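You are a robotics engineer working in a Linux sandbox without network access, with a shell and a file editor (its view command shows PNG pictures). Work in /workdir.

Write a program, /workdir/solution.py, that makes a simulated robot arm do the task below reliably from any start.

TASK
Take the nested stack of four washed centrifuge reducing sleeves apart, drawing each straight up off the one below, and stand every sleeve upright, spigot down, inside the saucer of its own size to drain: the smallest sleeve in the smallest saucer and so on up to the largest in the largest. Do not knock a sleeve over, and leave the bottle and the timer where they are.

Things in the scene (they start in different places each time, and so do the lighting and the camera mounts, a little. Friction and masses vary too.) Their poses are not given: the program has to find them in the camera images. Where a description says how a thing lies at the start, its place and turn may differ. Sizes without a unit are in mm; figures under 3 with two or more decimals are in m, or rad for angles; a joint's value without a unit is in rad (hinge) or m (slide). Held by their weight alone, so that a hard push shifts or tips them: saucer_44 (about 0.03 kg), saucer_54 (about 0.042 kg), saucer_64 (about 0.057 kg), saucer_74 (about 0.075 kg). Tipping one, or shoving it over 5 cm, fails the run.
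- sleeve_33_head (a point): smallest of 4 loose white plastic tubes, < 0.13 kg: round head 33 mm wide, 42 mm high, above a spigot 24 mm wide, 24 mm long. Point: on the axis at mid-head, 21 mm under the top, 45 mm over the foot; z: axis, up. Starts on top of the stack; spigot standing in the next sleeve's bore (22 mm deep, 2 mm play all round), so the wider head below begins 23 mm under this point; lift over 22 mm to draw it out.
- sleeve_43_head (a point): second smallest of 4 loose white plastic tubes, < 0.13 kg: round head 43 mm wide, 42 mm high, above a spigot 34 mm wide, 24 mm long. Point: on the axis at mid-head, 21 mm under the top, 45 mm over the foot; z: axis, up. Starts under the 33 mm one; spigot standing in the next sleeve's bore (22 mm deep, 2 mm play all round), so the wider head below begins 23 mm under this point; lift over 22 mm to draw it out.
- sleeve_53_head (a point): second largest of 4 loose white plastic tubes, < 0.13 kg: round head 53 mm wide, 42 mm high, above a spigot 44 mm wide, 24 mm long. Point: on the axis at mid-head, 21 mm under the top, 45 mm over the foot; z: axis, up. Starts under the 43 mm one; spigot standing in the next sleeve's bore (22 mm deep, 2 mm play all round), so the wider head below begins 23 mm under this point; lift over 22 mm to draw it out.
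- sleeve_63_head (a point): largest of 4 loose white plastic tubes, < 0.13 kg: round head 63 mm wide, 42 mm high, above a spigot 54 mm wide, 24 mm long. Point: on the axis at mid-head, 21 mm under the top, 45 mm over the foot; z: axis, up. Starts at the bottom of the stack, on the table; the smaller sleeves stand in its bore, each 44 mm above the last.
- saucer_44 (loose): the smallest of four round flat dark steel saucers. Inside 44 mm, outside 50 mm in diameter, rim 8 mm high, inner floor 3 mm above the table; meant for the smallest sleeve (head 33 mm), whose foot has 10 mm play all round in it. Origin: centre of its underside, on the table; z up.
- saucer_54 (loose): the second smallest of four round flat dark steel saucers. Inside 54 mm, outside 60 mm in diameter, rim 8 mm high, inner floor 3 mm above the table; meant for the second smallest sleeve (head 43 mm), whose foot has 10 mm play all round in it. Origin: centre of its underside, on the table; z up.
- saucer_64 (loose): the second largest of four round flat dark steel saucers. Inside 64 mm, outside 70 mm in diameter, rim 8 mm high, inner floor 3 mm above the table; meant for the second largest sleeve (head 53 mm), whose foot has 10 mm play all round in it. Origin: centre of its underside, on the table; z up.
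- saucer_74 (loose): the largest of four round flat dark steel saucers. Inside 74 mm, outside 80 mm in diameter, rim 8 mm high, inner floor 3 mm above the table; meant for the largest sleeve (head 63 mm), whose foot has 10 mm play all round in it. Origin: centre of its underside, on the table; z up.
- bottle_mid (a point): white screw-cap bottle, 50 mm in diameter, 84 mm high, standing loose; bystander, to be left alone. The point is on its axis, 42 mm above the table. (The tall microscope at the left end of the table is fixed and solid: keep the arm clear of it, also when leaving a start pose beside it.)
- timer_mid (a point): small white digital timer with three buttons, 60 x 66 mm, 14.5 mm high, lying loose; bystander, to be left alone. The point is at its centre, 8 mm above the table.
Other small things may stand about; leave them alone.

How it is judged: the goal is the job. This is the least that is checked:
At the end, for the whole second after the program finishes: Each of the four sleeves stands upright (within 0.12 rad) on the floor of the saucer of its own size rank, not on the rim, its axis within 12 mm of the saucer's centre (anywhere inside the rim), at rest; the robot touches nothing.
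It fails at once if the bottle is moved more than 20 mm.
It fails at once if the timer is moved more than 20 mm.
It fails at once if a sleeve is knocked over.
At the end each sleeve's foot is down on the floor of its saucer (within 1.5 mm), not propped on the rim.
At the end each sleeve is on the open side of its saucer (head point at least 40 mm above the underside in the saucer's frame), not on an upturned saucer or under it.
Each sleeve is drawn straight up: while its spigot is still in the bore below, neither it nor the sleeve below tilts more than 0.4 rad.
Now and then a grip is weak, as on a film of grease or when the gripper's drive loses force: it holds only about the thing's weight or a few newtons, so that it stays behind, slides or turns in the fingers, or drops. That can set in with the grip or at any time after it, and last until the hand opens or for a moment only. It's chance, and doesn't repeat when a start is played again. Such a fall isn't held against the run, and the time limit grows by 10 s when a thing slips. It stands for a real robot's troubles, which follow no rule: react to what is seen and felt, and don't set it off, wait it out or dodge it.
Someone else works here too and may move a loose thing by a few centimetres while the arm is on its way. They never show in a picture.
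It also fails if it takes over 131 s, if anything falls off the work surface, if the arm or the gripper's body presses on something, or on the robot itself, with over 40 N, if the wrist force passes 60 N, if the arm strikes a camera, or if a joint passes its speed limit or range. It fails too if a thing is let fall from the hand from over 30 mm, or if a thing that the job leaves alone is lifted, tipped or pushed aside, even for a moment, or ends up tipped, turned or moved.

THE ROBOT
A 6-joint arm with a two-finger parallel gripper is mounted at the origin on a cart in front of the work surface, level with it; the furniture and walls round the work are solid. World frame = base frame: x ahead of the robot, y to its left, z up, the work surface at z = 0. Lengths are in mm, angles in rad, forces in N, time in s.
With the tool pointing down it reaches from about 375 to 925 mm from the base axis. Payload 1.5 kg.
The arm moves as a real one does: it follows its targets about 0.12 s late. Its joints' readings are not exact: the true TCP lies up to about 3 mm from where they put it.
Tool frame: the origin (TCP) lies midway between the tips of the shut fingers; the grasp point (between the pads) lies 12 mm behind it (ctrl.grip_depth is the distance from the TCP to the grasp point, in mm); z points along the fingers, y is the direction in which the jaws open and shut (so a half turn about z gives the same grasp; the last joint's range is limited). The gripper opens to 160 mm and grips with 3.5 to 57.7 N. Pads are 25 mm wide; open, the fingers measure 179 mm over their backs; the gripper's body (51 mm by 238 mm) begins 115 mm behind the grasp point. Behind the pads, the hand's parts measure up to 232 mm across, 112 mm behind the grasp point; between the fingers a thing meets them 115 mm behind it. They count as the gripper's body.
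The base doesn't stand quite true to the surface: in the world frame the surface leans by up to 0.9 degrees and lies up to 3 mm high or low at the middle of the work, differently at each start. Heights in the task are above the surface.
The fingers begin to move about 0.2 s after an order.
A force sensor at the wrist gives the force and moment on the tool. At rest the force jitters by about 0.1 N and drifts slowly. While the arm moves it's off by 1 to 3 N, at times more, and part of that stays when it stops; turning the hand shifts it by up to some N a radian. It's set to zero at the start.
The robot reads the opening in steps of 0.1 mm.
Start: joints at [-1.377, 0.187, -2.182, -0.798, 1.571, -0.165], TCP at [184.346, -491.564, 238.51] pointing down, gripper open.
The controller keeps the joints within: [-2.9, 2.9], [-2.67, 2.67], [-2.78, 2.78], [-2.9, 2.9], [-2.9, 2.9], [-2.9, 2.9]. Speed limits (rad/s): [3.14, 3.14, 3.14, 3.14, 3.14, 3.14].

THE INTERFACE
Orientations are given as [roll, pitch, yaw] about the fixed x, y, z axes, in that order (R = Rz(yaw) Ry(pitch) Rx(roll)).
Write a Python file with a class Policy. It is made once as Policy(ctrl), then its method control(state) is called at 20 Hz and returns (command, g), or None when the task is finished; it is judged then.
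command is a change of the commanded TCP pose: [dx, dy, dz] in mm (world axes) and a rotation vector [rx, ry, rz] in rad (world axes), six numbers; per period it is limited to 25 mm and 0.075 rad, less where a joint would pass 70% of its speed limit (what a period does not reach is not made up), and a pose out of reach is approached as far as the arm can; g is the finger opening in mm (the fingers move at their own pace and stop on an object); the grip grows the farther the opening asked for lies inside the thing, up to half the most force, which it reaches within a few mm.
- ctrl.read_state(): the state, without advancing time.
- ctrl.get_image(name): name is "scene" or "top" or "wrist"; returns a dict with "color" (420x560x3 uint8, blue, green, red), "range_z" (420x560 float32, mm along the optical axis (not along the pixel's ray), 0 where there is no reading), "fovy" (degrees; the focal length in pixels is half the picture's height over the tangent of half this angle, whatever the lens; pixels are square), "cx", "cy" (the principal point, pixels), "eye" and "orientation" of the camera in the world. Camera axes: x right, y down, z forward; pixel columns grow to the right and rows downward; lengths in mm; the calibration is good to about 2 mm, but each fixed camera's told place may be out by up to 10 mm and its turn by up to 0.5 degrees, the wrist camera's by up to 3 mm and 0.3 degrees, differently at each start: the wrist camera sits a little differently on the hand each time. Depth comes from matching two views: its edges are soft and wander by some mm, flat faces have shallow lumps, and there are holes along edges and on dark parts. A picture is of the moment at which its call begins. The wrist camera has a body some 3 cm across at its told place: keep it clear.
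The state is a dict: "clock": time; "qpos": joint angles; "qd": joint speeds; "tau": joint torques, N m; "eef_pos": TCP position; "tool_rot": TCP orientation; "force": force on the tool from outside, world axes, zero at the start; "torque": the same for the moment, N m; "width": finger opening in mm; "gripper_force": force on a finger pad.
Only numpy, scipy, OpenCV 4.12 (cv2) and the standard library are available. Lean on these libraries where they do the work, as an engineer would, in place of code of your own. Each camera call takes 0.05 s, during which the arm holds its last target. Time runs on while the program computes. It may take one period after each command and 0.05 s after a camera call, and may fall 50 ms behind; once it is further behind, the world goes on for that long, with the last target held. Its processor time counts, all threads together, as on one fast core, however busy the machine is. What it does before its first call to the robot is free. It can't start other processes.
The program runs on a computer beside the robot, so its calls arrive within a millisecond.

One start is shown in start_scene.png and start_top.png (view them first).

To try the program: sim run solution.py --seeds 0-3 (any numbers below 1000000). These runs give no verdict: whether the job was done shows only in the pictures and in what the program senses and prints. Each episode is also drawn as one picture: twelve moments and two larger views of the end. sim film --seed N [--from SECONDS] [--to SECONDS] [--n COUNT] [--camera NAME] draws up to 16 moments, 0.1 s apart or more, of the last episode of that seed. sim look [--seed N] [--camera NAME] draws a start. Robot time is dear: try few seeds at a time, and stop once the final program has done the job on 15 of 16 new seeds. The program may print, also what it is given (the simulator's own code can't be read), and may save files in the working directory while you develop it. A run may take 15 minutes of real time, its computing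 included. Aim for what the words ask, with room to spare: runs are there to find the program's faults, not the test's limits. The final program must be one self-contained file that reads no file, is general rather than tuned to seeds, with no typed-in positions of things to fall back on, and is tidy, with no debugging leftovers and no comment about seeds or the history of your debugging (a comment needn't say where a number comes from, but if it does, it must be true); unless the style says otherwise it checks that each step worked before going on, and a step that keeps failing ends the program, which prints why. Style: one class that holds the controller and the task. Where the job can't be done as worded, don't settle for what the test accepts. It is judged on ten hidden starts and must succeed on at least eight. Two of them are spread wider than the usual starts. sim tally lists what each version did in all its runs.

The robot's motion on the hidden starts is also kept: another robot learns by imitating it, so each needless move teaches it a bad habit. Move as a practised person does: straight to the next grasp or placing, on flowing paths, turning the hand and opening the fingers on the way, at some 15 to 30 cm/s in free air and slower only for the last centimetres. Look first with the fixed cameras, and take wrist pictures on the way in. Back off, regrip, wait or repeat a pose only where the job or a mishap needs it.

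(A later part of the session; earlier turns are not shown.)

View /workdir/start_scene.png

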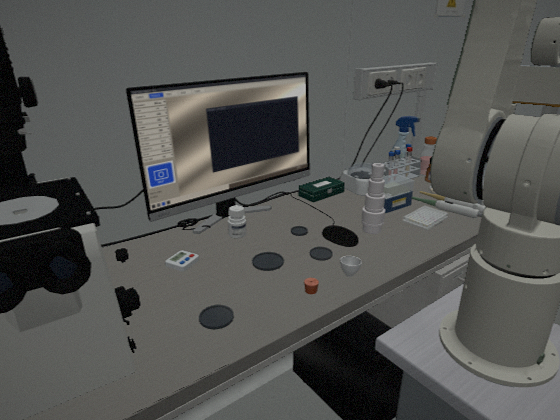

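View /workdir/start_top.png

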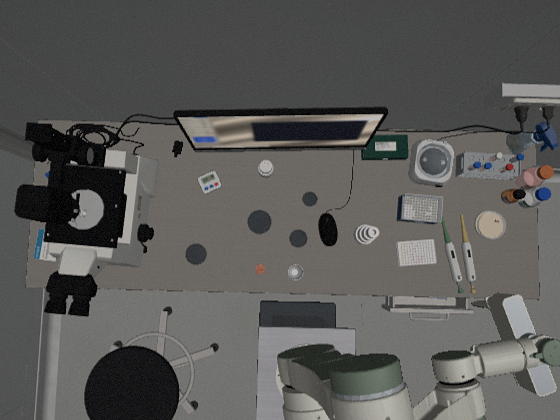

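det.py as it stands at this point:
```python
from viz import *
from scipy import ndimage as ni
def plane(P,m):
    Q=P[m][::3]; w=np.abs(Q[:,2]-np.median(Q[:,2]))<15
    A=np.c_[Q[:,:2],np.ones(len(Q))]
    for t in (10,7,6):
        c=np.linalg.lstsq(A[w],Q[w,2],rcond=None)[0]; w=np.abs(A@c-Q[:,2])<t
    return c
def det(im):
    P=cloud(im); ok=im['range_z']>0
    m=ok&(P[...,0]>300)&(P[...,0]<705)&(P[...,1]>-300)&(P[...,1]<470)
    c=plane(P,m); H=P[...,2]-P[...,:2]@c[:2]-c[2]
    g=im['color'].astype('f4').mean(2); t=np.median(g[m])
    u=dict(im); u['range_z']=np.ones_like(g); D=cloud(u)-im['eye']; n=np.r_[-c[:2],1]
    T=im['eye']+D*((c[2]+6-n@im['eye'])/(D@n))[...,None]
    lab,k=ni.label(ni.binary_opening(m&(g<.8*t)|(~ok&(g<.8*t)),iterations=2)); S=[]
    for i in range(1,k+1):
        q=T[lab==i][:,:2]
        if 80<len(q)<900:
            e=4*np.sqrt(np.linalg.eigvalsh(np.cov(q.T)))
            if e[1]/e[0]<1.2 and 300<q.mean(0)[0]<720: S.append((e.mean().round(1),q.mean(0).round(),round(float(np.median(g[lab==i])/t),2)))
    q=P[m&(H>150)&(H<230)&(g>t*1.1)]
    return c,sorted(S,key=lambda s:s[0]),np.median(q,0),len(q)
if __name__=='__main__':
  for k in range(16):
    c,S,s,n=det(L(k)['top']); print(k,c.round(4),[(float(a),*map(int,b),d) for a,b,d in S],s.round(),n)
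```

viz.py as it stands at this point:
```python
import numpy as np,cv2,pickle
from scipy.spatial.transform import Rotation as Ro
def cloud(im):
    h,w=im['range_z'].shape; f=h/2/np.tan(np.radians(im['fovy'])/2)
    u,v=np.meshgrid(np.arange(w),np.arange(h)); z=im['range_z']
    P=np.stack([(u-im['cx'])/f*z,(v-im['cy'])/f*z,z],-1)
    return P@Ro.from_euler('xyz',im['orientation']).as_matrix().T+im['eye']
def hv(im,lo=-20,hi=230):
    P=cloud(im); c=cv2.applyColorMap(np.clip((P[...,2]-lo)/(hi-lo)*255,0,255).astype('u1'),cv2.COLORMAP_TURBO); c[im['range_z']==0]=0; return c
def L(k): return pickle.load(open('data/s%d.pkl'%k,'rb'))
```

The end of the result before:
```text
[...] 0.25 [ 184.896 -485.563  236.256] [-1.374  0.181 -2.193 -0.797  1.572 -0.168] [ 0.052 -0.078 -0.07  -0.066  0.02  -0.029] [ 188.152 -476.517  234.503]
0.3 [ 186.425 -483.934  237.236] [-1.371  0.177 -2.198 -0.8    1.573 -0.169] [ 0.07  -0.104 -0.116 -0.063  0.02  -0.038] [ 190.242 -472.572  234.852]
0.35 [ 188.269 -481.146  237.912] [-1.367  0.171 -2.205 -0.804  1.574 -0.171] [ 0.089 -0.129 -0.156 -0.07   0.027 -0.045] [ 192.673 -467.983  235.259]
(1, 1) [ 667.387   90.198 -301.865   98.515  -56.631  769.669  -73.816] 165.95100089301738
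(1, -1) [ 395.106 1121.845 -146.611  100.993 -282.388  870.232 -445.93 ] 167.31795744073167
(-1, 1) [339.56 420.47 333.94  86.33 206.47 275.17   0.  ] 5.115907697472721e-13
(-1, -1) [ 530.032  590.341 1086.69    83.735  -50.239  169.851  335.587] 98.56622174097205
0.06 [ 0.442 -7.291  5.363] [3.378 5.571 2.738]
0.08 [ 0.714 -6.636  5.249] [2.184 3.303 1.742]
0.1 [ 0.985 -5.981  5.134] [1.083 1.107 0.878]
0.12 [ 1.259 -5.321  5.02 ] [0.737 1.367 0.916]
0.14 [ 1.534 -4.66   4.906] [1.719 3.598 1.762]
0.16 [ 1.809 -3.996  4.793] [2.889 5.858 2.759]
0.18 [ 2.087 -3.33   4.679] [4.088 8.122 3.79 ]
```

```bash
cd /workdir; cat > an.py <<'E'
from det import *
np.set_printoptions(precision=2,suppress=True,linewidth=200)
log,ims=pickle.load(open('probe.pkl','rb'))
for s,im in ims:
    P=cloud(im);ok=im['range_z']>0;m=ok&(abs(P[...,2])<20)
    c=plane(P,m);H=P[...,2]-P[...,:2]@c[:2]-c[2]
    R=Ro.from_euler('xyz',s['tool_rot']).as_matrix();T=(P-s['eef_pos'])@R
    t=ok&(abs(H-198)<3)&(np.hypot(P[...,0]-571,P[...,1]-280)<30)
    if t.sum()>100:
        f=ni.binary_fill_holes(ni.binary_closing(t,iterations=2))&ok
        print(c*[1e3,1e3,1],H[m&(abs(H)<4)].std(),np.median(H[t]),P[t].mean(0),P[f].mean(0),t.sum())
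    else: print(c*[1e3,1e3,1])
img=np.zeros((800,1600,3),'u1')
def draw(s,im,col):
    P=cloud(im);ok=im['range_z']>0;R=Ro.from_euler('xyz',s['tool_rot']).as_matrix();T=((P-s['eef_pos'])@R)[ok&(im['range_z']<240)]
    T=T[(T[:,2]<20)&(T[:,2]>-170)&(abs(T[:,1])<120)&(abs(T[:,0])<60)]
    img[((T[:,2]+175)*4).astype(int),(T[:,1]*4+500).astype(int)]=col
    img[((T[:,2]+175)*4).astype(int),(T[:,0]*4+1300).astype(int)]=col
draw(*ims[2],(255,255,255));d=L(1);draw(d['st'],d['wrist'],(0,255,0))
for z in range(-170,20,10): cv2.putText(img,str(z),(0,(z+175)*4),0,.4,(0,255,255))
cv2.line(img,(0,700),(1600,700),(0,0,255));cv2.line(img,(500,0),(500,800),(0,0,255));cv2.line(img,(1300,0),(1300,800),(0,0,255))
cv2.imwrite('m.png',img)
for k in range(16):
    d=L(k);s=d['st'];im=d['wrist'];P=cloud(im);ok=im['range_z']>0;R=Ro.from_euler('xyz',s['tool_rot']).as_matrix();T=((P-s['eef_pos'])@R)[ok]
    m=(T[:,2]>-45)&(T[:,2]<-10)&(abs(T[:,0])<7)&(abs(abs(T[:,1])-80)<7)
    a,b=np.median(T[m&(T[:,1]>0),1]),np.median(T[m&(T[:,1]<0),1])
    g=im['color'].max(2);dark=(g<45)&ni.binary_dilation(ok&(im['range_z']<230),iterations=2)
    cols=np.where(dark[225:300].sum(0)>3)[0];l=cols[cols<280].max();r=cols[cols>280].min()
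    f=445.6
    print(k,round((a+b)/2,2),round(a-b,2),m.sum(),l,r,round(((l+r)/2-im['cx'])/(r-l-1)*160-5.43,2))
E
python3 an.py
```

View /workdir/m.png

```text
[ 0.31 14.04 -0.31]
[-1.44 13.17 -0.15] 1.1592136897414576 198.0834276828103 [561.91 272.68 200.5 ] [561.54 272.14 200.4 ] 564
[-1.41 12.56 -0.54] 1.1366324353911212 198.13681813326326 [562.53 281.62 200.2 ] [562.81 282.67 197.53] 1160
[-2.17 12.42 -0.17] 1.1420678920998206 198.25737090052 [563.95 281.14 200.16] [564.18 282.07 197.39] 1310
[-2.88 11.96  0.16] 1.1511322361974088 198.1781691287327 [563.66 281.32 199.96] [563.5  281.53 196.31] 1451
[-2.95 11.51  0.61] 1.1072497919742759 198.23222051464376 [563.62 281.79 200.26] [563.33 281.84 196.46] 2223
[-2.73 11.    0.81] 1.0705434723369434 198.3132120355496 [563.83 282.25 200.6 ] [563.45 282.17 197.05] 3428
[-3.09 11.86  0.38] 1.142323999593483 198.22726664776098 [563.4  281.35 200.05] [563.32 281.54 196.43] 1637
[-4.09 10.92  2.05]
[-7.66 14.51  3.4 ]
[-6.37  9.96  2.84]
[ 0.76 14.49  0.22]
0 -2.16 160.53 2326 118 482 2.84
1 0.84 160.48 2243 124 465 0.82
2 0.83 160.15 2099 124 464 0.6
3 0.08 160.35 2061 124 462 0.16
4 0.16 160.58 2277 121 464 -0.16
5 0.69 160.06 2074 125 465 1.07
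6 0.86 160.12 2133 122 467 0.74
7 -1.01 160.98 2061 120 462 -0.85
8 -0.52 160.01 1853 121 462 -0.6
9 1.3 161.12 2188 124 474 2.72
10 -1.98 159.83 2071 120 457 -1.97
11 -0.25 159.68 2094 120 464 -0.41
12 1.29 159.47 2025 126 464 1.11
13 1.54 159.73 2172 125 468 1.71
14 0.55 159.92 2252 124 464 0.6
15 -2.91 158.8 2184 115 460 -2.51
```

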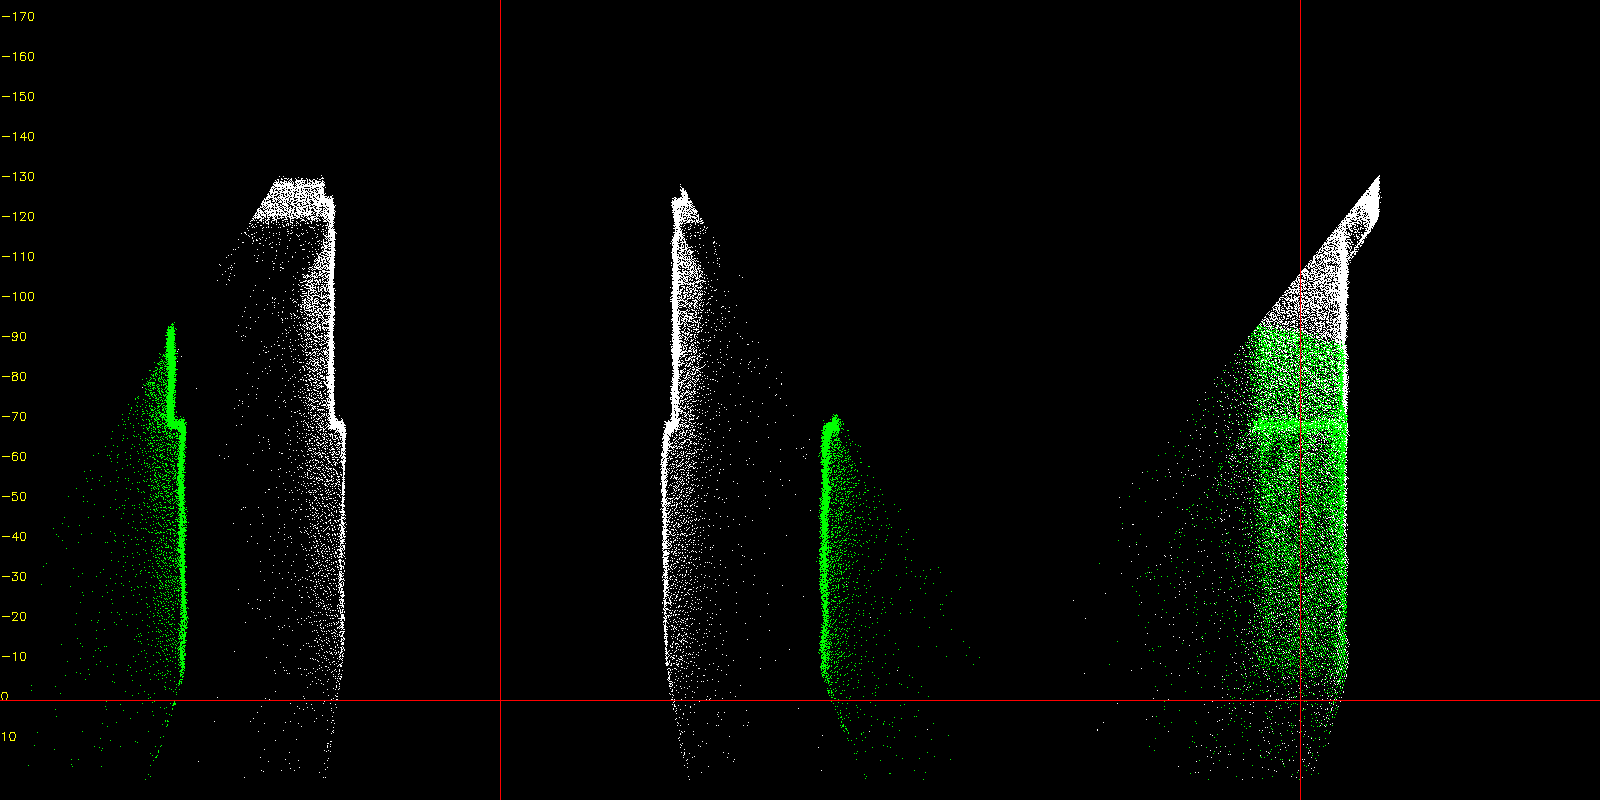

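```bash
cd /workdir; cat > solution.py <<'E'
"""Take a nested stack of four sleeves apart and stand each sleeve in its own saucer.

The overhead camera gives the layout and a map of obstacles. The wrist camera tracks the
target on the way in and watches the sleeve in the fingers. Lengths are in mm.

A hand pose is [x, y, z, yaw, tilt] of the grasp point. Tilt is about the jaw axis and leans
the hand back from the camera's side, which keeps it off tall things behind the work.
"""
from collections import deque

import cv2
import numpy as np
from scipy import ndimage
from scipy.optimize import least_squares, linear_sum_assignment
from scipy.spatial.transform import Rotation

# Sleeves and saucers, smallest first.
HEAD_RADIUS = np.array([16.5, 21.5, 26.5, 31.5])
SAUCER_RADIUS = np.array([25.0, 30.0, 35.0, 40.0])
SLEEVE_HEIGHT, MID_HEAD, STACK_PITCH = 66.0, 21.0, 44.0
SAUCER_FLOOR, SAUCER_RIM = 3.0, 8.0

# Arm links, fitted to the robot's joint and pose readings.
SHOULDER_HEIGHT, SIDE_OFFSET, WRIST_LINK, TOOL_LENGTH = 339.6, 86.3, 206.5, 275.2
FOLD_RANGE = (172.0, 735.0)    # usable distance from the shoulder to joint 4

# Motion.
PERIOD, ARM_LAG = 0.05, 0.11
FREE_SPEED, NEAR_SPEED, TOUCH_SPEED, TURN_SPEED = 240.0, 120.0, 30.0, 1.0
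BLEND = np.hanning(11)[1:-1] / np.hanning(11).sum()    # rounds corners, starts and stops
DRAW_OUT = 52.0                # straight lift after a grasp
HOVER = 56.0                   # straight descent to a grasp, and straight rise after a release
JAW_ROOM, SQUEEZE = 30.0, 8.0  # opening beyond the head's width, and inside it
SIDE_ROOM, HEAD_ROOM = 35.0, 18.0    # clearance sought beside and above obstacles

# Obstacle map.
MAP_ORIGIN, MAP_SHAPE, MAP_CELL, MAP_LAYER = np.array([-100.0, -900.0]), (220, 360), 5.0, 10.0

UP = np.array([0.0, 0.0, 1.0])
ATTEMPTS = 5


class Policy:
    def __init__(self, ctrl):
        self.ctrl = ctrl
        self.state = None
        self.task = self._task()
        self.table = np.zeros(3)        # surface: z = a x + b y + c
        self.camera_skew = 0.0          # wrist camera's error along the jaw axis
        self.last_picture = -np.inf
        self.held = None                # index of the sleeve in the fingers

    def control(self, state):
        if self.state is None:
            self._start_motion(state)
        self.state = state
        self._observe_command()
        try:
            next(self.task)
        except StopIteration:
            return None
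        return self._command(), float(self.opening)

    # ------------------------------------------------------------------ the task

    def _task(self):
        try:
            self._survey()
        except RuntimeError as why:
            print(f"Stopped: {why}")
            return
        for k in range(4):
            name = f"{2 * HEAD_RADIUS[k]:.0f} mm sleeve"
            for _ in range(ATTEMPTS):
                try:
                    yield from self._pick(k)
                    yield from self._place(k)
                    print(f"{self.state['clock']:.1f} s: {name} stands in its saucer")
                    break
                except RuntimeError as why:
                    print(f"{self.state['clock']:.1f} s: {name}: {why}")
                    return
            else:
                print(f"Stopped: the {name} failed {ATTEMPTS} times")
                return
        yield from self._move(self._raised(self.carrot, HOVER), NEAR_SPEED)

    def _pick(self, k):
        """Come down over sleeve k, wherever it stands, and grip its head."""
        width = 2 * HEAD_RADIUS[k]

        def aim():
            x, y, top = self.sleeves[k]
            return np.array([x, y, self._surface(x, y) + top - MID_HEAD, *self.grasp_angles])

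        def choose_angles():
            self.grasp_angles = self._choose_grasp(k)

        def look():
            return self._track_sleeve(self._picture("wrist"), k)

        self.travel_opening = width + JAW_ROOM
        goal = yield from self._approach(aim, choose_angles, look, HOVER, 8.0)
        self.route = deque([(goal, NEAR_SPEED)])
        while np.linalg.norm(self.reference[:3] - goal[:3]) > 3.0:
            yield
        self.opening = width - SQUEEZE
        closed = yield from self._wait(
            lambda: self.state["gripper_force"] > 2.0 and self.state["width"] < width + 1.5, 1.5)
        if not closed or self.state["width"] < width - 3.0:
            raise RuntimeError("the fingers did not close on the head")
        yield
        self.held = k
        self.travel_opening = self.opening
        self.hold_top = self._rotation(goal).T @ UP * MID_HEAD    # tool frame, from the grasp point
        self.hold_tilt = goal[4]                                  # tilt at which it hangs upright
        self.rise_to = goal[2] + DRAW_OUT

    def _place(self, k):
        """Carry sleeve k to its saucer, feel it down onto the floor and let go."""
        def aim():
            x, y = self.saucers[k]
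            pose = np.array([x, y, self._surface(x, y) + SAUCER_FLOOR + SLEEVE_HEIGHT,
                             self.place_yaw, self.hold_tilt])
            pose[:3] -= self._rotation(pose) @ self.hold_top
            return pose

        def choose_angles():
            self.place_yaw = self._choose_place_yaw(k)

        def look():
            picture = self._picture("wrist")
            self._track_hold(picture, k)
            return self._track_saucer(picture, k)

        goal = yield from self._approach(aim, choose_angles, look, 45.0, 22.0)
        yield from self._touch_down(goal)
        yield from self._release(k)
        x, y = self.saucers[k]
        self.sleeves[k] = x, y, SLEEVE_HEIGHT + SAUCER_FLOOR
        if not self._track_sleeve(self._picture("wrist"), k):
            raise RuntimeError("it is not standing where it was set down")
        x, y, top = self.sleeves[k]
        if np.linalg.norm([x, y] - self.saucers[k]) > 8.0 or top > SLEEVE_HEIGHT + SAUCER_FLOOR + 2.5:
            raise RuntimeError("it is not down on the saucer's floor")

    def _approach(self, aim, choose_angles, look, hover, handover):
        """Fly to `hover` above the pose aim() and on down, steering by pictures.

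        look() updates what aim() is based on and says whether the target was seen. The descent
        only begins with the target in view. Returns the goal once it is `handover` below the hand.
        """
        choose_angles()
        goal = aim()
        self._plan(self._raised(goal, hover))
        seen = descending = False
        deadline = np.inf
        while True:
            yield
            pose = self._pose()
            if pose[2] > self.rise_to - 15.0:
                self.opening = self.travel_opening
            near = np.linalg.norm(pose[:2] - goal[:2]) < 220.0
            if (near or self.held is not None) and self.state["clock"] - self.last_picture > 0.27:
                seen = look()
                shift = aim() - goal
                if np.linalg.norm(shift[:2]) > 6.0:
                    if np.linalg.norm(shift[:2]) > 20.0:
                        choose_angles()
                    goal = aim()
                    if descending:
                        self._halt(self.reference)
                        self.rise_to, descending = goal[2] + hover, False
                    self._plan(self._raised(goal, hover))
                else:
                    goal = goal + shift
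                    self._bend_route(shift, descending)
            if self.carrot[2] >= self.rise_to - 0.1 and pose[2] > self.rise_to - 15.0:
                self.rise_to = -np.inf
            if descending and pose[2] - goal[2] < handover + 20.0:
                return goal
            if not descending and not self.route:
                deadline = min(deadline, self.state["clock"] + 1.5)
                if seen:
                    self.route.append((self._raised(goal, handover / 2), NEAR_SPEED))
                    descending, deadline = True, np.inf
                elif self.state["clock"] > deadline:
                    raise RuntimeError("the target is not in view")

    def _touch_down(self, goal):
        """Lower the held sleeve until the wrist feels it land."""
        self.route = deque([(self._raised(goal, 7.0), NEAR_SPEED), (goal, TOUCH_SPEED),
                            (self._raised(goal, -5.0), TOUCH_SPEED / 3)])
        forces = [self.state["force"][2]]
        while not self._arrived():
            yield
            if self.state["force"][2] - np.median(forces[-8:]) > 3.0:
                break
            forces.append(self.state["force"][2])
        self._halt(self._pose())

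    def _release(self, k):
        self.opening = self.travel_opening = 2 * HEAD_RADIUS[k] + JAW_ROOM - 6.0
        if not (yield from self._wait(lambda: self.state["width"] > 2 * HEAD_RADIUS[k] + 6.0, 1.5)):
            raise RuntimeError("the fingers did not open")
        self.held = None
        self.rise_to = self.carrot[2] + HOVER

    def _wait(self, condition, timeout):
        end = self.state["clock"] + timeout
        while not condition():
            if self.state["clock"] > end:
                return False
            yield
        return True

    # ------------------------------------------------------------------ motion

    def _start_motion(self, state):
        self.state = state
        self.opening = self.travel_opening = state["width"]
        self.rise_to = -np.inf          # height to reach before moving sideways
        self._halt(self._pose())
        self.route_time = state["clock"]
        # The commanded TCP pose, as position and quaternion-free history for the lag model.
        self.sent_position = np.array(state["eef_pos"], float)
        self.sent_rotation = Rotation.from_euler("xyz", state["tool_rot"])
        self.sent_steps = deque(maxlen=8)

    def _halt(self, pose):
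        """Drop the route and hold `pose`."""
        self.route = deque()            # (pose, speed) waypoints ahead of the carrot
        self.carrot = pose.copy()
        self.reference = pose.copy()    # the carrot's trail, smoothed: what the arm follows
        self.trail = deque([pose.copy()] * len(BLEND), maxlen=len(BLEND))

    def _move(self, pose, speed):
        self.route.append((pose, speed))
        while not self._arrived():
            yield
        yield
        yield

    def _arrived(self):
        return not self.route and np.allclose(self.reference, self.carrot, atol=1e-3)

    def _bend_route(self, shift, whole):
        """Move the end of the route by `shift`, spread over the waypoints unless `whole`."""
        if not self.route:
            self.route.append((self.carrot, NEAR_SPEED))
        start = self.carrot[:2]
        span = np.linalg.norm(self.route[-1][0][:2] - start)
        if whole or span < 1.0:
            self.carrot = self.carrot + shift * [1, 1, 0, 0, 0]
        self.route = deque(
            (pose + shift * (1.0 if whole or span < 1.0 else np.linalg.norm(pose[:2] - start) / span), speed)
            for pose, speed in self.route)

    def _advance_carrot(self):
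        time_left = PERIOD
        while self.route and time_left > 0:
            pose, speed = self.route[0]
            gap = pose - self.carrot
            time_needed = max(np.linalg.norm(gap[:3]) / speed, np.linalg.norm(gap[3:]) / TURN_SPEED)
            if time_needed <= time_left:
                self.carrot = self.route.popleft()[0].copy()
            else:
                self.carrot = self.carrot + gap * time_left / time_needed
            time_left -= time_needed
        self.trail.append(self.carrot)

    def _command(self):
        """The step from the commanded pose to the next point of the smoothed route."""
        now = self.ctrl.read_state()["clock"]
        for _ in range(int(np.clip(round((now - self.route_time) / PERIOD), 1, 2))):
            self._advance_carrot()
        self.route_time = now
        self.reference = BLEND @ np.array(self.trail)
        rotation = self._rotation(self.reference)
        step = self.reference[:3] + rotation[:, 2] * self.ctrl.grip_depth - self.sent_position
        turn = (Rotation.from_matrix(rotation) * self.sent_rotation.inv()).as_rotvec()
        command = np.r_[step, turn] / max(1.0, np.linalg.norm(step) / 24.5, np.linalg.norm(turn) / 0.074)
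        self.sent_position += command[:3]
        self.sent_rotation = Rotation.from_rotvec(command[3:]) * self.sent_rotation
        self.sent_steps.append((now, command))
        return command

    def _observe_command(self):
        """Correct the belief about the commanded pose from where the lagging arm really is."""
        now = self.state["clock"]
        pending = np.zeros(6)
        for time, step in self.sent_steps:
            pending += step * np.clip((time + ARM_LAG + PERIOD / 2 - now) / PERIOD, 0.0, 1.0)
        gain = 0.1 if now < 3.0 else 0.03
        self.sent_position += gain * (self.state["eef_pos"] + pending[:3] - self.sent_position)
        implied = Rotation.from_rotvec(pending[3:]) * Rotation.from_euler("xyz", self.state["tool_rot"])
        error = (implied * self.sent_rotation.inv()).as_rotvec()
        self.sent_rotation = Rotation.from_rotvec(gain * error) * self.sent_rotation

    def _pose(self):
        """The measured hand pose."""
        rotation = Rotation.from_euler("xyz", self.state["tool_rot"]).as_matrix()
        yaw = np.arctan2(rotation[0, 1], -rotation[1, 1])
        tilt = np.arctan2(rotation[2, 0], -rotation[2, 2])
        return np.r_[self.state["eef_pos"] - rotation[:, 2] * self.ctrl.grip_depth, yaw, tilt]

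    @staticmethod
    def _rotation(pose):
        """Tool rotation matrix of one pose, or matrices of an array of poses."""
        angles = np.stack([np.full_like(pose[..., 3], np.pi), -pose[..., 4], pose[..., 3]], -1)
        return Rotation.from_euler("xyz", angles).as_matrix()

    @staticmethod
    def _raised(pose, height):
        return pose + [0.0, 0.0, height, 0.0, 0.0]

    def _surface(self, x, y):
        return self.table[0] * x + self.table[1] * y + self.table[2]

    # ------------------------------------------------------------------ planning

    def _hand_points(self, poses, opening, carried):
        """World points (pose, point, xyz) outlining the hand and the sleeve it carries, if any."""
        jaw = opening / 2
        ring = np.array([[np.cos(a), np.sin(a), 0.0] for a in np.arange(8) * np.pi / 4])
        fingers = [(x, side * y, z) for x in (-13, 13) for side in (-1, 1)
                   for y, z in ((jaw, 12), (jaw + 10, 12), (jaw + 15, -50))]
        body = [(x, y, -108) for x in (-26, 26) for y in np.linspace(-119, 119, 7)]
        shoulders = [(x, y, -190) for x in (-26, 26) for y in (-119, 119)]
        outline = np.vstack([fingers, body, shoulders, ring[::2] * 20 + [74, -5, -180],
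                             ring * 52 + [0, 0, -250]])
        offsets = outline @ self._rotation(poses).transpose(0, 2, 1)
        if carried is not None:
            foot = ring * HEAD_RADIUS[carried] - UP * (SLEEVE_HEIGHT - MID_HEAD)
            offsets = np.concatenate([offsets, np.broadcast_to(foot, (len(poses), 8, 3))], 1)
        return offsets + poses[:, None, :3]

    def _clearance(self, points, ignore, lifts=(0.0,)):
        """Least sideways distance (pose, lift) from the points to whatever reaches their height."""
        x, y = points[..., 0], points[..., 1]
        height = (points[..., 2] - self._surface(x, y) - HEAD_ROOM)[..., None] + np.asarray(lifts)
        cell = np.clip((points[..., :2] - self.map_shift - MAP_ORIGIN) / MAP_CELL, 0, np.array(MAP_SHAPE) - 1)
        cell = cell.astype(int)
        layer = np.clip(height / MAP_LAYER, 0, len(self.room) - 1).astype(int)
        room = self.room[layer, cell[..., :1], cell[..., 1:]]
        for k, (sx, sy, top) in enumerate(self.sleeves):
            if k not in ignore:
                gap = (np.hypot(x - sx, y - sy) - HEAD_RADIUS[k])[..., None]
                room = np.where(height < top, np.minimum(room, gap), room)
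        return room.min(axis=1)

    def _overreach(self, poses):
        """How far joint 4 would lie outside the span the elbow can fold and stretch to."""
        axis = self._rotation(poses)[:, :, 2]
        wrist = poses[:, :3] - axis * (TOOL_LENGTH - self.ctrl.grip_depth)
        radius = np.maximum(np.linalg.norm(wrist[:, :2], axis=1), SIDE_OFFSET + 1)
        heading = np.arctan2(wrist[:, 1], wrist[:, 0]) - np.arcsin(SIDE_OFFSET / radius)
        pitch = np.arctan2(axis[:, 0] * np.cos(heading) + axis[:, 1] * np.sin(heading), -axis[:, 2])
        ahead = np.sqrt(radius ** 2 - SIDE_OFFSET ** 2) - WRIST_LINK * np.cos(pitch)
        span = np.hypot(ahead, wrist[:, 2] - WRIST_LINK * np.sin(pitch) - SHOULDER_HEIGHT)
        return np.maximum(0.0, np.maximum(FOLD_RANGE[0] - span, span - FOLD_RANGE[1]))

    def _site_cost(self, point, yaws, tilts, k, ignore):
        """Cost (yaw, tilt) of working at `point` with the fingers open round sleeve k."""
        poses = np.array([[*point, yaw, tilt] for yaw in yaws for tilt in tilts])
        points = self._hand_points(poses, 2 * HEAD_RADIUS[k] + JAW_ROOM, None)
        room = self._clearance(points, ignore, (0.0, HOVER)).min(axis=1)
        reach = np.maximum(self._overreach(poses), self._overreach(self._raised(poses, HOVER)))
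        cost = (np.maximum(0.0, SIDE_ROOM - room) / 12.0) ** 2 + reach / 2.0 + 0.25 * poses[:, 3] ** 2
        return cost.reshape(len(yaws), len(tilts))

    def _place_cost(self, k, yaws, tilts):
        x, y = self.saucers[k]
        point = x, y, self._surface(x, y) + SAUCER_FLOOR + SLEEVE_HEIGHT - MID_HEAD
        return self._site_cost(point, yaws, tilts, k, [k])

    def _choose_grasp(self, k):
        """Yaw and tilt with room at the sleeve and at its saucer, and little turning."""
        yaws, tilts = np.linspace(-1.8, 1.8, 19), np.linspace(0.0, 0.4, 5)
        x, y, top = self.sleeves[k]
        pick = self._site_cost((x, y, self._surface(x, y) + top - MID_HEAD), yaws, tilts, k, self._column(k))
        turning = 0.2 * np.abs(yaws[:, None] - yaws)
        onward = (turning[:, :, None] + self._place_cost(k, yaws, tilts)).min(axis=1)
        cost = pick + onward + 0.1 * np.abs(yaws - self.carrot[3])[:, None] \
            + 1.0 * tilts + 0.5 * np.abs(tilts - self.carrot[4])
        i, j = np.unravel_index(cost.argmin(), cost.shape)
        return yaws[i], tilts[j]

    def _choose_place_yaw(self, k):
        yaws = np.linspace(-1.8, 1.8, 19)
        cost = self._place_cost(k, yaws, [self.hold_tilt])[:, 0] + 0.2 * np.abs(yaws - self.carrot[3])
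        return yaws[cost.argmin()]

    def _column(self, k):
        """Sleeve k and the sleeves it is nested with."""
        return np.flatnonzero(np.linalg.norm(self.sleeves[:, :2] - self.sleeves[k, :2], axis=1) < 12.0)

    def _plan(self, goal):
        """Set the route: straight up to `rise_to`, then the shortest clear way to `goal`."""
        start = self._raised(self.carrot, max(0.0, self.rise_to - self.carrot[2]))
        share = np.linspace(0.0, 1.0, 21)
        line = start + share[:, None] * (goal - start)
        length = max(np.linalg.norm(goal[:2] - start[:2]), 1e-6)
        sideways = np.array([start[1] - goal[1], goal[0] - start[0]]) / length
        ignore = [] if self.held is None else [self.held]
        ends = self._clearance(self._hand_points(line[[0, -1]], self.travel_opening, self.held), ignore)[:, 0]
        wanted = np.minimum(SIDE_ROOM, np.minimum(ends[0] - 5 + 0.3 * length * share,
                                                  ends[1] - 5 + 0.3 * length * (1 - share)))
        lifts = np.arange(0.0, 240.0, 10.0)
        best = np.inf, None
        for bulge in (0.0, 30.0, -30.0, 70.0, -70.0):
            if best[0] < np.linalg.norm(goal[:3] - start[:3]) + abs(bulge):
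                break
            path = line.copy()
            path[:, :2] += np.outer(4 * share * (1 - share) * bulge, sideways)
            room = self._clearance(self._hand_points(path, self.travel_opening, self.held), ignore, lifts)
            shortfall = np.maximum(0.0, wanted[:, None] - room)
            lift = lifts[(shortfall + 0.02 * lifts).argmin(axis=1)]
            lift[[0, -1]] = 0.0
            path[:, 2] += self._taut(lift)
            cost = np.linalg.norm(np.diff(path[:, :3], axis=0), axis=1).sum() + abs(bulge) / 2 \
                + 20 * (shortfall.min(axis=1).max() + self._overreach(path[1:-1]).max())
            if cost < best[0]:
                best = cost, path
        self.route = deque([(start, NEAR_SPEED)])
        for pose in best[1][1:]:
            remaining = np.linalg.norm(pose[:3] - goal[:3])
            self.route.append((pose, min(FREE_SPEED, NEAR_SPEED + 40.0 + 1.5 * remaining)))

    @staticmethod
    def _taut(heights):
        """The shape of a string pulled tight over `heights`."""
        result, i = heights.copy(), 0
        while i < len(heights) - 1:
            slopes = (heights[i + 1:] - heights[i]) / np.arange(1, len(heights) - i)
            j = i + 1 + int(slopes.argmax())
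            result[i:j + 1] = np.linspace(heights[i], heights[j], j - i + 1)
            i = j
        return result

    # ------------------------------------------------------------------ seeing

    def _picture(self, camera):
        """A picture with its world points and their heights above the table fitted in it."""
        state = self.ctrl.read_state()
        image = self.ctrl.get_image(camera)
        depth = image["range_z"]
        rows, columns = depth.shape
        focal = rows / 2 / np.tan(np.radians(image["fovy"]) / 2)
        intrinsics = np.array([[focal, 0, image["cx"]], [0, focal, image["cy"]], [0, 0, 1]])
        to_ray = Rotation.from_euler("xyz", image["orientation"]).as_matrix() @ np.linalg.inv(intrinsics)
        tool = Rotation.from_euler("xyz", state["tool_rot"]).as_matrix()
        eye = np.array(image["eye"], float)
        if camera == "wrist":
            eye -= tool[:, 1] * self.camera_skew
            self.last_picture = state["clock"]
        else:
            depth = cv2.medianBlur(depth, 3)
        u, v = np.meshgrid(np.arange(columns, dtype=np.float32), np.arange(rows, dtype=np.float32))
        points = cv2.transform(cv2.merge([u * depth, v * depth, depth]), np.c_[to_ray, eye])
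        points[depth == 0] = np.nan
        table = self._fit_table(points[::6, ::6].reshape(-1, 3), 2.5 if camera == "wrist" else 7.0)
        if camera == "wrist":
            self.table = table
        normal = np.r_[-table[:2], 1.0]
        return {"grey": cv2.cvtColor(image["color"], cv2.COLOR_BGR2GRAY), "points": points,
                "height": points @ normal.astype(np.float32) - np.float32(table[2]),
                "table": table, "eye": eye, "to_ray": to_ray, "tool": tool,
                "grasp": state["eef_pos"] - tool[:, 2] * self.ctrl.grip_depth}

    def _fit_table(self, points, tolerance):
        """The table's plane among `points`, or the known one where too little of it shows."""
        points = points[np.linalg.norm(points[:, :2], axis=1) > 300.0].astype(float)
        design = np.c_[points[:, :2], np.ones(len(points))]
        residual = points[:, 2] - design @ self.table
        near = np.abs(residual) < 35.0
        if near.sum() < 300:
            return self.table
        residual -= np.median(residual[near])
        for band in (3.0, 1.5, 1.0):
            inliers = np.abs(residual) < band * tolerance
            table = np.linalg.lstsq(design[inliers], points[inliers, 2], rcond=None)[0]
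            residual = points[:, 2] - design @ table
        return table if np.hypot(*table[:2]) < 0.04 else self.table

    def _survey(self):
        """Find the stack, the saucers and the obstacles from above; calibrate the wrist camera."""
        picture = self._picture("top")
        stack = self._find_stack(picture)
        self.sleeves = np.array([[*stack, SLEEVE_HEIGHT + STACK_PITCH * (3 - k)] for k in range(4)])
        self.saucers = self._find_saucers(picture)
        self._map_obstacles(picture, stack)
        self.surveyed = dict(enumerate([*self.saucers.copy(), stack]))
        self.survey_errors = []
        self.map_shift = np.zeros(2)

        picture = self._picture("wrist")
        x, y, z = ((picture["points"][::2, ::2].reshape(-1, 3) - picture["grasp"]) @ picture["tool"]).T
        pads = (np.abs(x) < 7) & (z > -35) & (z < 0) & (np.abs(np.abs(y) - self.state["width"] / 2) < 7)
        left, right = y[pads & (y < 0)], y[pads & (y > 0)]
        if min(len(left), len(right)) > 30:
            self.camera_skew = (np.median(left) + np.median(right)) / 2
        self.table = np.zeros(3)

    def _find_stack(self, picture):
        """The slim, white, free-standing thing of the stack's height."""
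        points, height, grey = picture["points"], picture["height"], picture["grey"]
        white = 1.15 * np.median(grey[np.abs(height) < 10])
        labels, _ = ndimage.label(height > 140)
        found = []
        for label, box in enumerate(ndimage.find_objects(labels), 1):
            blob = labels[box] == label
            heights = height[box][blob]
            if not 25 < blob.sum() < 450 or not 165 < heights.max() < 230:
                continue
            centre = np.median(points[box][blob][heights > heights.max() - 30, :2], axis=0)
            distance = np.linalg.norm(points[::2, ::2, :2] - centre, axis=2)
            crowding = np.mean(height[::2, ::2][(distance > 45) & (distance < 70)] > 25)
            whiteness = np.mean(grey[box][blob] > white)
            if 340 < np.linalg.norm(centre) < 925 and whiteness > 0.3:
                found.append((whiteness - crowding, tuple(centre)))
        if not found:
            raise RuntimeError("no stack of sleeves in the overhead picture")
        return np.array(max(found)[1], float)

    def _table_view(self, picture, corner, shape, cell):
        """Look straight down on a patch of table: where it is dark, bare, and their border.

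        Whatever stands higher than a saucer hides the table and counts as neither.
        """
        a, b, c = picture["table"]
        x, y = corner
        to_world = np.array([[0, cell, x], [cell, 0, y],
                             [b * cell, a * cell, a * x + b * y + c + SAUCER_RIM / 2]])
        to_world[:, 2] -= picture["eye"]
        warp = np.linalg.inv(picture["to_ray"]) @ to_world
        off_level = (np.abs(np.nan_to_num(picture["height"] - 4.0)) > 15.0).astype(np.uint8)
        off_level = cv2.dilate(cv2.medianBlur(off_level, 3), np.ones((5, 5), np.uint8))
        flags = cv2.WARP_INVERSE_MAP | cv2.INTER_LINEAR
        grey = cv2.warpPerspective(cv2.GaussianBlur(picture["grey"], (3, 3), 0.6), warp, shape[::-1], flags=flags)
        visible = cv2.warpPerspective(255 * (1 - off_level), warp, shape[::-1], flags=flags) == 255
        shade = grey / max(np.median(picture["grey"][::4, ::4][np.abs(picture["height"][::4, ::4]) < 8]), 1.0)
        dark, bare = visible & (shade < 0.78), visible & (shade >= 0.78) & (shade < 1.25)
        dark = ndimage.binary_opening(dark, iterations=2)
        return shade, dark, bare, dark & ndimage.binary_dilation(bare)

    def _find_saucers(self, picture):
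        """Centres of the four dark discs, smallest first."""
        corner, cell = np.array([280.0, -700.0]), 2.0
        shade, dark, _, border = self._table_view(picture, corner, (320, 700), cell)
        labels, _ = ndimage.label(dark & (shade > 0.3))
        discs = []
        for label, box in enumerate(ndimage.find_objects(labels), 1):
            blob = labels[box] == label
            edge = (np.argwhere(blob & border[box]) + [box[0].start, box[1].start]) * cell + corner
            if len(edge) < 25 or not 700 < blob.sum() * cell ** 2 < 7000:
                continue
            centre, radius, misfit = self._fit_circle(edge)
            if misfit < 1.3 and blob.sum() * cell ** 2 > 0.45 * np.pi * radius ** 2:
                discs.append([*centre, radius + cell / 2, misfit])
        if len(discs) < 4:
            raise RuntimeError(f"only {len(discs)} saucers in the overhead picture")
        discs = np.array(discs)
        cost = (discs[:, 2] - SAUCER_RADIUS[:, None]) ** 2 + 4 * discs[:, 3] ** 2
        return discs[linear_sum_assignment(cost)[1], :2]

    def _map_obstacles(self, picture, stack):
        """For each layer of height, the distance to the nearest thing that reaches it."""
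        standing = picture["height"] > 12.0
        points, height = picture["points"][standing], picture["height"][standing]
        hand = picture["grasp"][:2]
        along = np.clip(points[:, :2] @ hand / (hand @ hand), 0.0, 1.0)
        in_hand = np.abs((points - picture["grasp"]) @ picture["tool"][:, :2]) < [115.0, 145.0]
        robot = (np.linalg.norm(points[:, :2] - np.outer(along, hand), axis=1) < 130.0) | in_hand.all(axis=1)
        robot |= np.linalg.norm(points[:, :2], axis=1) < 280.0
        cells = ((points[:, :2] - MAP_ORIGIN) // MAP_CELL).astype(int)
        keep = ~robot & (np.linalg.norm(points[:, :2] - stack, axis=1) > 50.0) \
            & ((cells >= 0) & (cells < MAP_SHAPE)).all(axis=1)
        tops = np.zeros(MAP_SHAPE, np.float32)
        np.maximum.at(tops, tuple(cells[keep].T), height[keep])
        self.room = np.array([
            cv2.distanceTransform((tops <= max(layer * MAP_LAYER, 22.0)).astype(np.uint8), cv2.DIST_L2, 5)
            for layer in range(55)]) * np.float32(MAP_CELL)

    def _note_sighting(self, index, position):
        """Align the overhead map with the wrist camera from each thing's first close sighting."""
        if index in self.surveyed:
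            error = position - self.surveyed.pop(index)
            if np.linalg.norm(error) < 25.0:
                self.survey_errors.append(error)
                self.map_shift = np.median(self.survey_errors, axis=0)

    @staticmethod
    def _fit_circle(points, centre=None, radius=None):
        """Centre, radius and median misfit of a circle through 2-D points; a given radius is kept."""
        centre = points.mean(axis=0) if centre is None else centre

        def misfit(p):
            return np.linalg.norm(points - p[:2], axis=1) - (radius or p[2])

        guess = centre if radius else np.r_[centre, np.linalg.norm(points - centre, axis=1).mean()]
        fit = least_squares(misfit, guess, loss="soft_l1", f_scale=0.7, max_nfev=15, xtol=1e-5)
        return fit.x[:2], radius or fit.x[2], np.median(np.abs(fit.fun))

    def _locate_saucer(self, picture, k):
        """Centre of saucer k near where it was last seen, from as much of its outline as shows."""
        radius = SAUCER_RADIUS[k]
        half = int(radius) + 70
        corner = self.saucers[k] - half
        _, _, bare, border = self._table_view(picture, corner, (2 * half + 1,) * 2, 1.0)
        spoke = np.hypot(*np.ogrid[-44:45, -44:45])
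        score = cv2.filter2D(border.astype(np.float32), -1, np.exp(-((spoke - radius + 0.5) / 1.8) ** 2),
                             borderType=cv2.BORDER_CONSTANT)
        score -= cv2.filter2D(bare.astype(np.float32), -1, 0.5 * (spoke < radius - 4),
                              borderType=cv2.BORDER_CONSTANT)
        rows, columns = np.ogrid[:2 * half + 1, :2 * half + 1]
        for other in np.delete(self.saucers, k, axis=0) - corner:
            score[np.hypot(rows - other[0], columns - other[1]) < 40.0] = 0.0
        if score.max() < 0.9 * radius:
            return None
        centre = np.unravel_index(score.argmax(), score.shape) + corner
        edge = np.argwhere(border) + corner
        edge = edge[np.abs(np.linalg.norm(edge - centre, axis=1) - radius) < 3.5]
        # The outline is the rim's top on the side away from the camera, its base on the near side.
        ray = (edge - picture["eye"][:2]) / picture["eye"][2]
        edge -= ray * np.sign(np.sum(ray * (edge - centre), axis=1))[:, None] * SAUCER_RIM / 2
        centre, _, misfit = self._fit_circle(edge, centre, radius - 0.5)
        return centre if misfit < 1.0 else None

    def _track_saucer(self, picture, k):
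        centre = self._locate_saucer(picture, k)
        if centre is not None:
            self.saucers[k] = centre
            self._note_sighting(k, centre)
        return centre is not None

    def _top_face(self, picture, centre, axis, k, search):
        """Middle of sleeve k's flat top, sought near `centre` in the plane square to `axis`."""
        across = np.cross(axis, picture["tool"][:, 1])
        across /= np.linalg.norm(across)
        frame = np.array([across, np.cross(axis, across), axis])
        local = cv2.transform(picture["points"], np.c_[frame, -frame @ centre])
        level = local[..., 2]
        nearby = np.hypot(local[..., 0], local[..., 1]) < HEAD_RADIUS[k] + search
        face = cv2.morphologyEx((nearby & (np.abs(level) < 4.0)).astype(np.uint8), cv2.MORPH_OPEN,
                                np.ones((2, 2), np.uint8))
        face = cv2.morphologyEx(face, cv2.MORPH_CLOSE, np.ones((5, 5), np.uint8))
        hidden = cv2.dilate((level > 8.0).astype(np.uint8), np.ones((13, 13), np.uint8))
        hidden[:3], hidden[-3:], hidden[:, :3], hidden[:, -3:] = 1, 1, 1, 1
        eye = frame @ (picture["eye"] - centre)
        contours = cv2.findContours(face, cv2.RETR_EXTERNAL, cv2.CHAIN_APPROX_NONE)[0]
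        for contour in sorted(contours, key=len, reverse=True)[:3]:
            pixels = contour[:, 0]
            x, y, w, h = cv2.boundingRect(contour)
            box = np.s_[y:y + h, x:x + w]
            offset = np.nanmedian(level[box][face[box] > 0])
            hull = cv2.convexHull(contour)
            pixels = pixels[[cv2.pointPolygonTest(hull, (float(u), float(v)), True) < 3.0 for u, v in pixels]]
            pixels = pixels[hidden[pixels[:, 1], pixels[:, 0]] == 0]
            if len(pixels) < 30:
                continue
            rays = np.c_[pixels, np.ones(len(pixels))] @ (frame @ picture["to_ray"]).T
            edge = eye[:2] + rays[:, :2] * ((offset - eye[2]) / rays[:, 2:])
            middle, radius, misfit = self._fit_circle(edge)
            sectors = np.unique(np.arctan2(*(edge - middle).T) // (np.pi / 8))
            if abs(radius - HEAD_RADIUS[k]) < 2.5 and misfit < 1.0 and len(sectors) >= 7:
                return centre + np.r_[middle, offset] @ frame
        return None

    def _track_sleeve(self, picture, k):
        """Update standing sleeve k, and any it is nested with, from a wrist picture."""
        x, y, top = self.sleeves[k]
        normal = np.r_[-self.table[:2], 1.0]
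        found = self._top_face(picture, np.array([x, y, self._surface(x, y) + top]),
                               normal / np.linalg.norm(normal), k, 75.0)
        if found is None:
            return False
        self.sleeves[self._column(k), :2] = found[:2]
        self.sleeves[k, 2] = found[2] - self._surface(*found[:2])
        self._note_sighting(4, found[:2])
        return True

    def _track_hold(self, picture, k):
        """Measure how sleeve k sits in the fingers."""
        x, y, z = ((picture["points"][::2, ::2].reshape(-1, 3) - picture["grasp"]) @ picture["tool"]).T
        between = (np.abs(y) < HEAD_RADIUS[k] - 4) & (np.abs(x) < HEAD_RADIUS[k] + 25) & (z > -50) & (z < 25)
        x, z = x[between], z[between]
        if len(x) < 150:
            raise RuntimeError("it is no longer in the fingers")
        tilts = self.hold_tilt + np.arange(-0.8, 0.81, 0.04)
        levels = np.outer(np.sin(tilts), x) - np.outer(np.cos(tilts), z)
        counts = np.array([np.bincount((level + 90).astype(int) // 2, minlength=90) for level in levels])
        best = np.sum(counts ** 2, axis=1).argmax()
        tilt, level = tilts[best], 2.0 * np.flatnonzero(counts[best] > 0.25 * counts[best].max())[-1] - 90
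        face = np.abs(levels[best] - level) < 2.5
        slope = np.polyfit(x[face], z[face], 1)[0]
        tilt = np.arctan(slope)
        axis = np.array([np.sin(tilt), 0.0, -np.cos(tilt)])
        level = np.median(x[face] * axis[0] + z[face] * axis[2])
        tool, grasp = picture["tool"], picture["grasp"]
        found = self._top_face(picture, grasp + tool @ axis * level, tool @ axis, k, 25.0)
        self.hold_seen = (tilt, level, None if found is None else (found - grasp) @ tool)
        if found is not None:
            self.hold_top = (found - grasp) @ tool * [1, 0, 1]
            if abs(tilt - self.hold_tilt) > 0.04:
                self.hold_tilt = tilt
E
cat > devtail.py <<'E'

import pickle, time, os
_P=Policy
class Policy(_P):
    def __init__(s,c):
        super().__init__(c); s.log=[]; s.pics=[]; s.ev=[]
        class C:
            grip_depth=c.grip_depth
            def read_state(_): return c.read_state()
            def get_image(_,n):
                st=c.read_state(); im=c.get_image(n); s.pics.append((n,st,im)); return im
        s.ctrl=C()
        for name in ('_track_sleeve','_track_saucer','_track_hold','_choose_grasp','_choose_place_yaw'):
            def wrap(f,name=name):
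                def g(*a):
                    r=f(*a); k=a[-1]
                    x={'_track_sleeve':lambda:s.sleeves[k].copy(),'_track_saucer':lambda:s.saucers[k].copy(),'_track_hold':lambda:(s.hold_top.copy(),s.hold_tilt,getattr(s,'hold_seen',None))}.get(name,lambda:None)()
                    s.ev.append((s.state['clock'],len(s.pics)-1,name,k,r,x,s._pose())); return r
                return g
            setattr(s,name,wrap(getattr(s,name)))
    def control(s,st):
        t=time.process_time()
        try: r=super().control(st)
        except Exception:
            import traceback; print(traceback.format_exc()); r=None
        s.log.append((st,s.reference.copy(),s.opening,time.process_time()-t,s.held,r))
        if r is None or st['clock']>128:
            key='%d_%d'%tuple(s.pics[0][2]['eye'][:2]*10)
            print('log',key,'skew %.1f'%s.camera_skew)
            pickle.dump((s.log,s.ev,s.pics),open('/workdir/logs/%s.pkl'%key,'wb')); return None
        return r
E
mkdir -p logs; cat > off.py <<'E'
from viz import *
import solution,time,sys,os
np.set_printoptions(precision=2,suppress=True,linewidth=200)
class C:
    grip_depth=11.5
    def __init__(s,d): s.d=d
    def read_state(s): return s.d['st']
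    def get_image(s,n): return s.d[n]
if __name__=='__main__':
  for k in range(16):
    d=L(k);p=solution.Policy(C(d));p._start_motion(d['st']);t=time.time();p._survey();t1=time.time()
    a=[p._choose_grasp(i) for i in range(4)];t2=time.time()
    p.travel_opening=63;p._plan(np.r_[p.sleeves[0,:2],233,a[0]]);R=np.array([r[0] for r in p.route])
    print(k,p.sleeves[0].round(),p.saucers.round().ravel(),round(p.camera_skew,1),np.ravel(a),R[:,2].max(),R[10,:2].round(),round(t1-t,3),round((t2-t1)/4,3),round(time.time()-t2,3))
E
python3 off.py
```

```text
0 [407. 272. 198.] [ 673.  104.  387.  417.  448. -151.  535.   64.] -2.1 [ 0.   0.3 -0.6  0.  -0.6  0.  -0.2  0. ] 242.55602759485618 [ 362. -127.] 0.26 0.003 0.008
1 [572. 276. 198.] [ 414. -186.  448.  239.  386.  341.  666.  107.] 0.9 [-0.2  0.  -0.2  0.  -0.2  0.   1.   0.3] 245.18097180882805 [ 377. -105.] 0.254 0.004 0.002
2 [481. 341. 198.] [514.  49. 472. 173. 616.  26. 567. 316.] 0.8 [-0.2  0.   0.   0.  -0.2  0.1  1.2  0. ] 242.56708594072626 [332. -72.] 0.241 0.004 0.002
3 [647. 175. 198.] [ 416.  362.  656.  279.  605.  -44.  423. -180.] 0.1 [-0.2  0.3 -0.2  0.4 -0.2  0.3  0.2  0.3] 245.20985882122406 [ 415. -156.] 0.289 0.007 0.004
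4 [404. 239. 198.] [563. 322. 611.  71. 449. 337. 660. -40.] 0.2 [-0.2  0.  -0.4  0.   0.2  0.   0.   0.3] 248.75868751653832 [ 294. -126.] 0.259 0.004 0.002
5 [675. 122. 198.] [ 484. -238.  432.  386.  457.  239.  585.  261.] 0.7 [0.2 0.3 0.2 0.3 0.  0.4 0.2 0.3] 248.75563974862712 [ 430. -184.] 0.252 0.004 0.002
6 [615. 155. 198.] [ 620.   16.  512.   56.  469. -209.  418.  196.] 0.9 [ 0.2  0.2  0.4  0.  -0.2  0.1  0.2  0.1] 248.7593478294682 [ 400. -167.] 0.264 0.004 0.002
7 [453.  57. 198.] [594.  -9. 640. 284. 584.  94. 424. 207.] -1.0 [-0.2  0.  -0.2  0.3 -0.2  0.  -0.4  0. ] 245.20622057133104 [ 318. -215.] 0.284 0.003 0.002
8 [463. 107. 198.] [ 513. -174.  663.  145.  381.  374.  613.  -91.] -0.5 [-0.2  0.   0.   0.4 -0.2  0.  -0.2  0. ] 245.97907786015566 [ 323. -191.] 0.26 0.004 0.002
9 [653. 164. 198.] [455. 106. 606. 332. 652. -79. 480. 218.] 1.3 [-0.2  0.2 -0.2  0.2 -0.2  0.2  0.2  0.2] 248.77261872922296 [ 419. -163.] 0.258 0.004 0.002
10 [ 480. -152.  198.] [670.  19. 431. 251. 650. 265. 510.  86.] -2.0 [ 0.   0.3 -0.2  0.  -0.2  0.3 -1.   0. ] 245.17940674355972 [ 331. -319.] 0.593 0.004 0.002
11 [577.  19. 198.] [ 595.  321.  448. -183.  436.  268.  666.  141.] -0.3 [-0.2  0.  -0.2  0.  -0.4  0.  -0.4  0.3] 248.77243007071067 [ 380. -236.] 0.27 0.004 0.002
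12 [ 384. -155.  198.] [389. 334. 466.  77. 663. -81. 601.  76.] 1.3 [-0.2  0.  -0.2  0.   1.2  0.4 -0.8  0.1] 248.76262396271227 [ 284. -323.] 0.284 0.004 0.002
13 [653. 126. 198.] [ 485.  131.  522.  277.  427. -169.  631.  270.] 1.5 [-0.2  0.2 -0.2  0.2 -0.2  0.2  0.   0.2] 248.76692647802483 [ 419. -182.] 0.306 0.005 0.005
14 [416. 165. 198.] [ 523.   48.  501. -138.  616.  138.  659.  267.] 0.5 [-0.2  0.  -0.6  0.  -0.2  0.1  0.   0.3] 245.23713561873248 [ 300. -161.] 0.459 0.004 0.003
15 [435. 264. 198.] [ 660.   16.  493. -153.  601.  250.  385.  365.] -2.9 [-0.2  0.3 -0.6  0.  -0.4  0.   0.4  0. ] 248.75420470255048 [ 376. -135.] 0.44 0.009 0.018
```

```bash
cd /workdir; python3 - <<'E'
s=open('solution.py').read()
s=s.replace('''        return np.maximum(0.0, np.maximum(FOLD_RANGE[0] - span, span - FOLD_RANGE[1]))''','''        inside = INNER_REACH - np.linalg.norm(poses[:, :2], axis=1)
        return np.maximum(0.0, np.max([FOLD_RANGE[0] - span, span - FOLD_RANGE[1], inside], axis=0))''')
s=s.replace('''to joint 4
''','''to joint 4
INNER_REACH = 370.0
''',1).replace('''How far joint 4 would lie outside the span the elbow can fold and stretch to.''','''How far each pose lies outside what the arm can fold or stretch to.''')
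open('solution.py','w').write(s)
E
cat > r.sh <<'E'
cd /workdir; cat solution.py devtail.py > dev.py; sim run dev.py --seeds $1
E
cat > show.py <<'E'
import pickle,sys,numpy as np
np.set_printoptions(precision=2,suppress=True,linewidth=220)
log,ev,pics=pickle.load(open('logs/%s.pkl'%sys.argv[1],'rb'))
a,b=map(float,sys.argv[3:5]) if len(sys.argv)>3 else (0,999)
if 'e' in sys.argv[2]:
  for t,i,n,k,r,x,p in ev:
    if a<=t<=b: print('%.2f'%t,i,n[1:],k,r,x,p)
if 'l' in sys.argv[2]:
  for st,ref,o,dt,h,r in log:
    if a<=st['clock']<=b: print('%.2f'%st['clock'],st['eef_pos'],ref,o,'%.1f %.1f'%(st['width'],st['gripper_force']),st['force'],'%.3f'%dt,h)
E
bash r.sh 0
```

```text
seed 0: ran (15.32 s, 0.32 s of it while the program computed)
  peaks (forces smoothed over 0.04 s; joint_speed as a share of its limit): {'wrist_N': 14.0, 'joint_speed': 0.23}
  printed:
    9.1 s: 33 mm sleeve stands in its saucer
    14.0 s: 43 mm sleeve: it is no longer in the fingers
    log 3995_1215 skew 1.0
seed 0 drawn, picture: /workdir/pics/film_18_0.png
1 run
```

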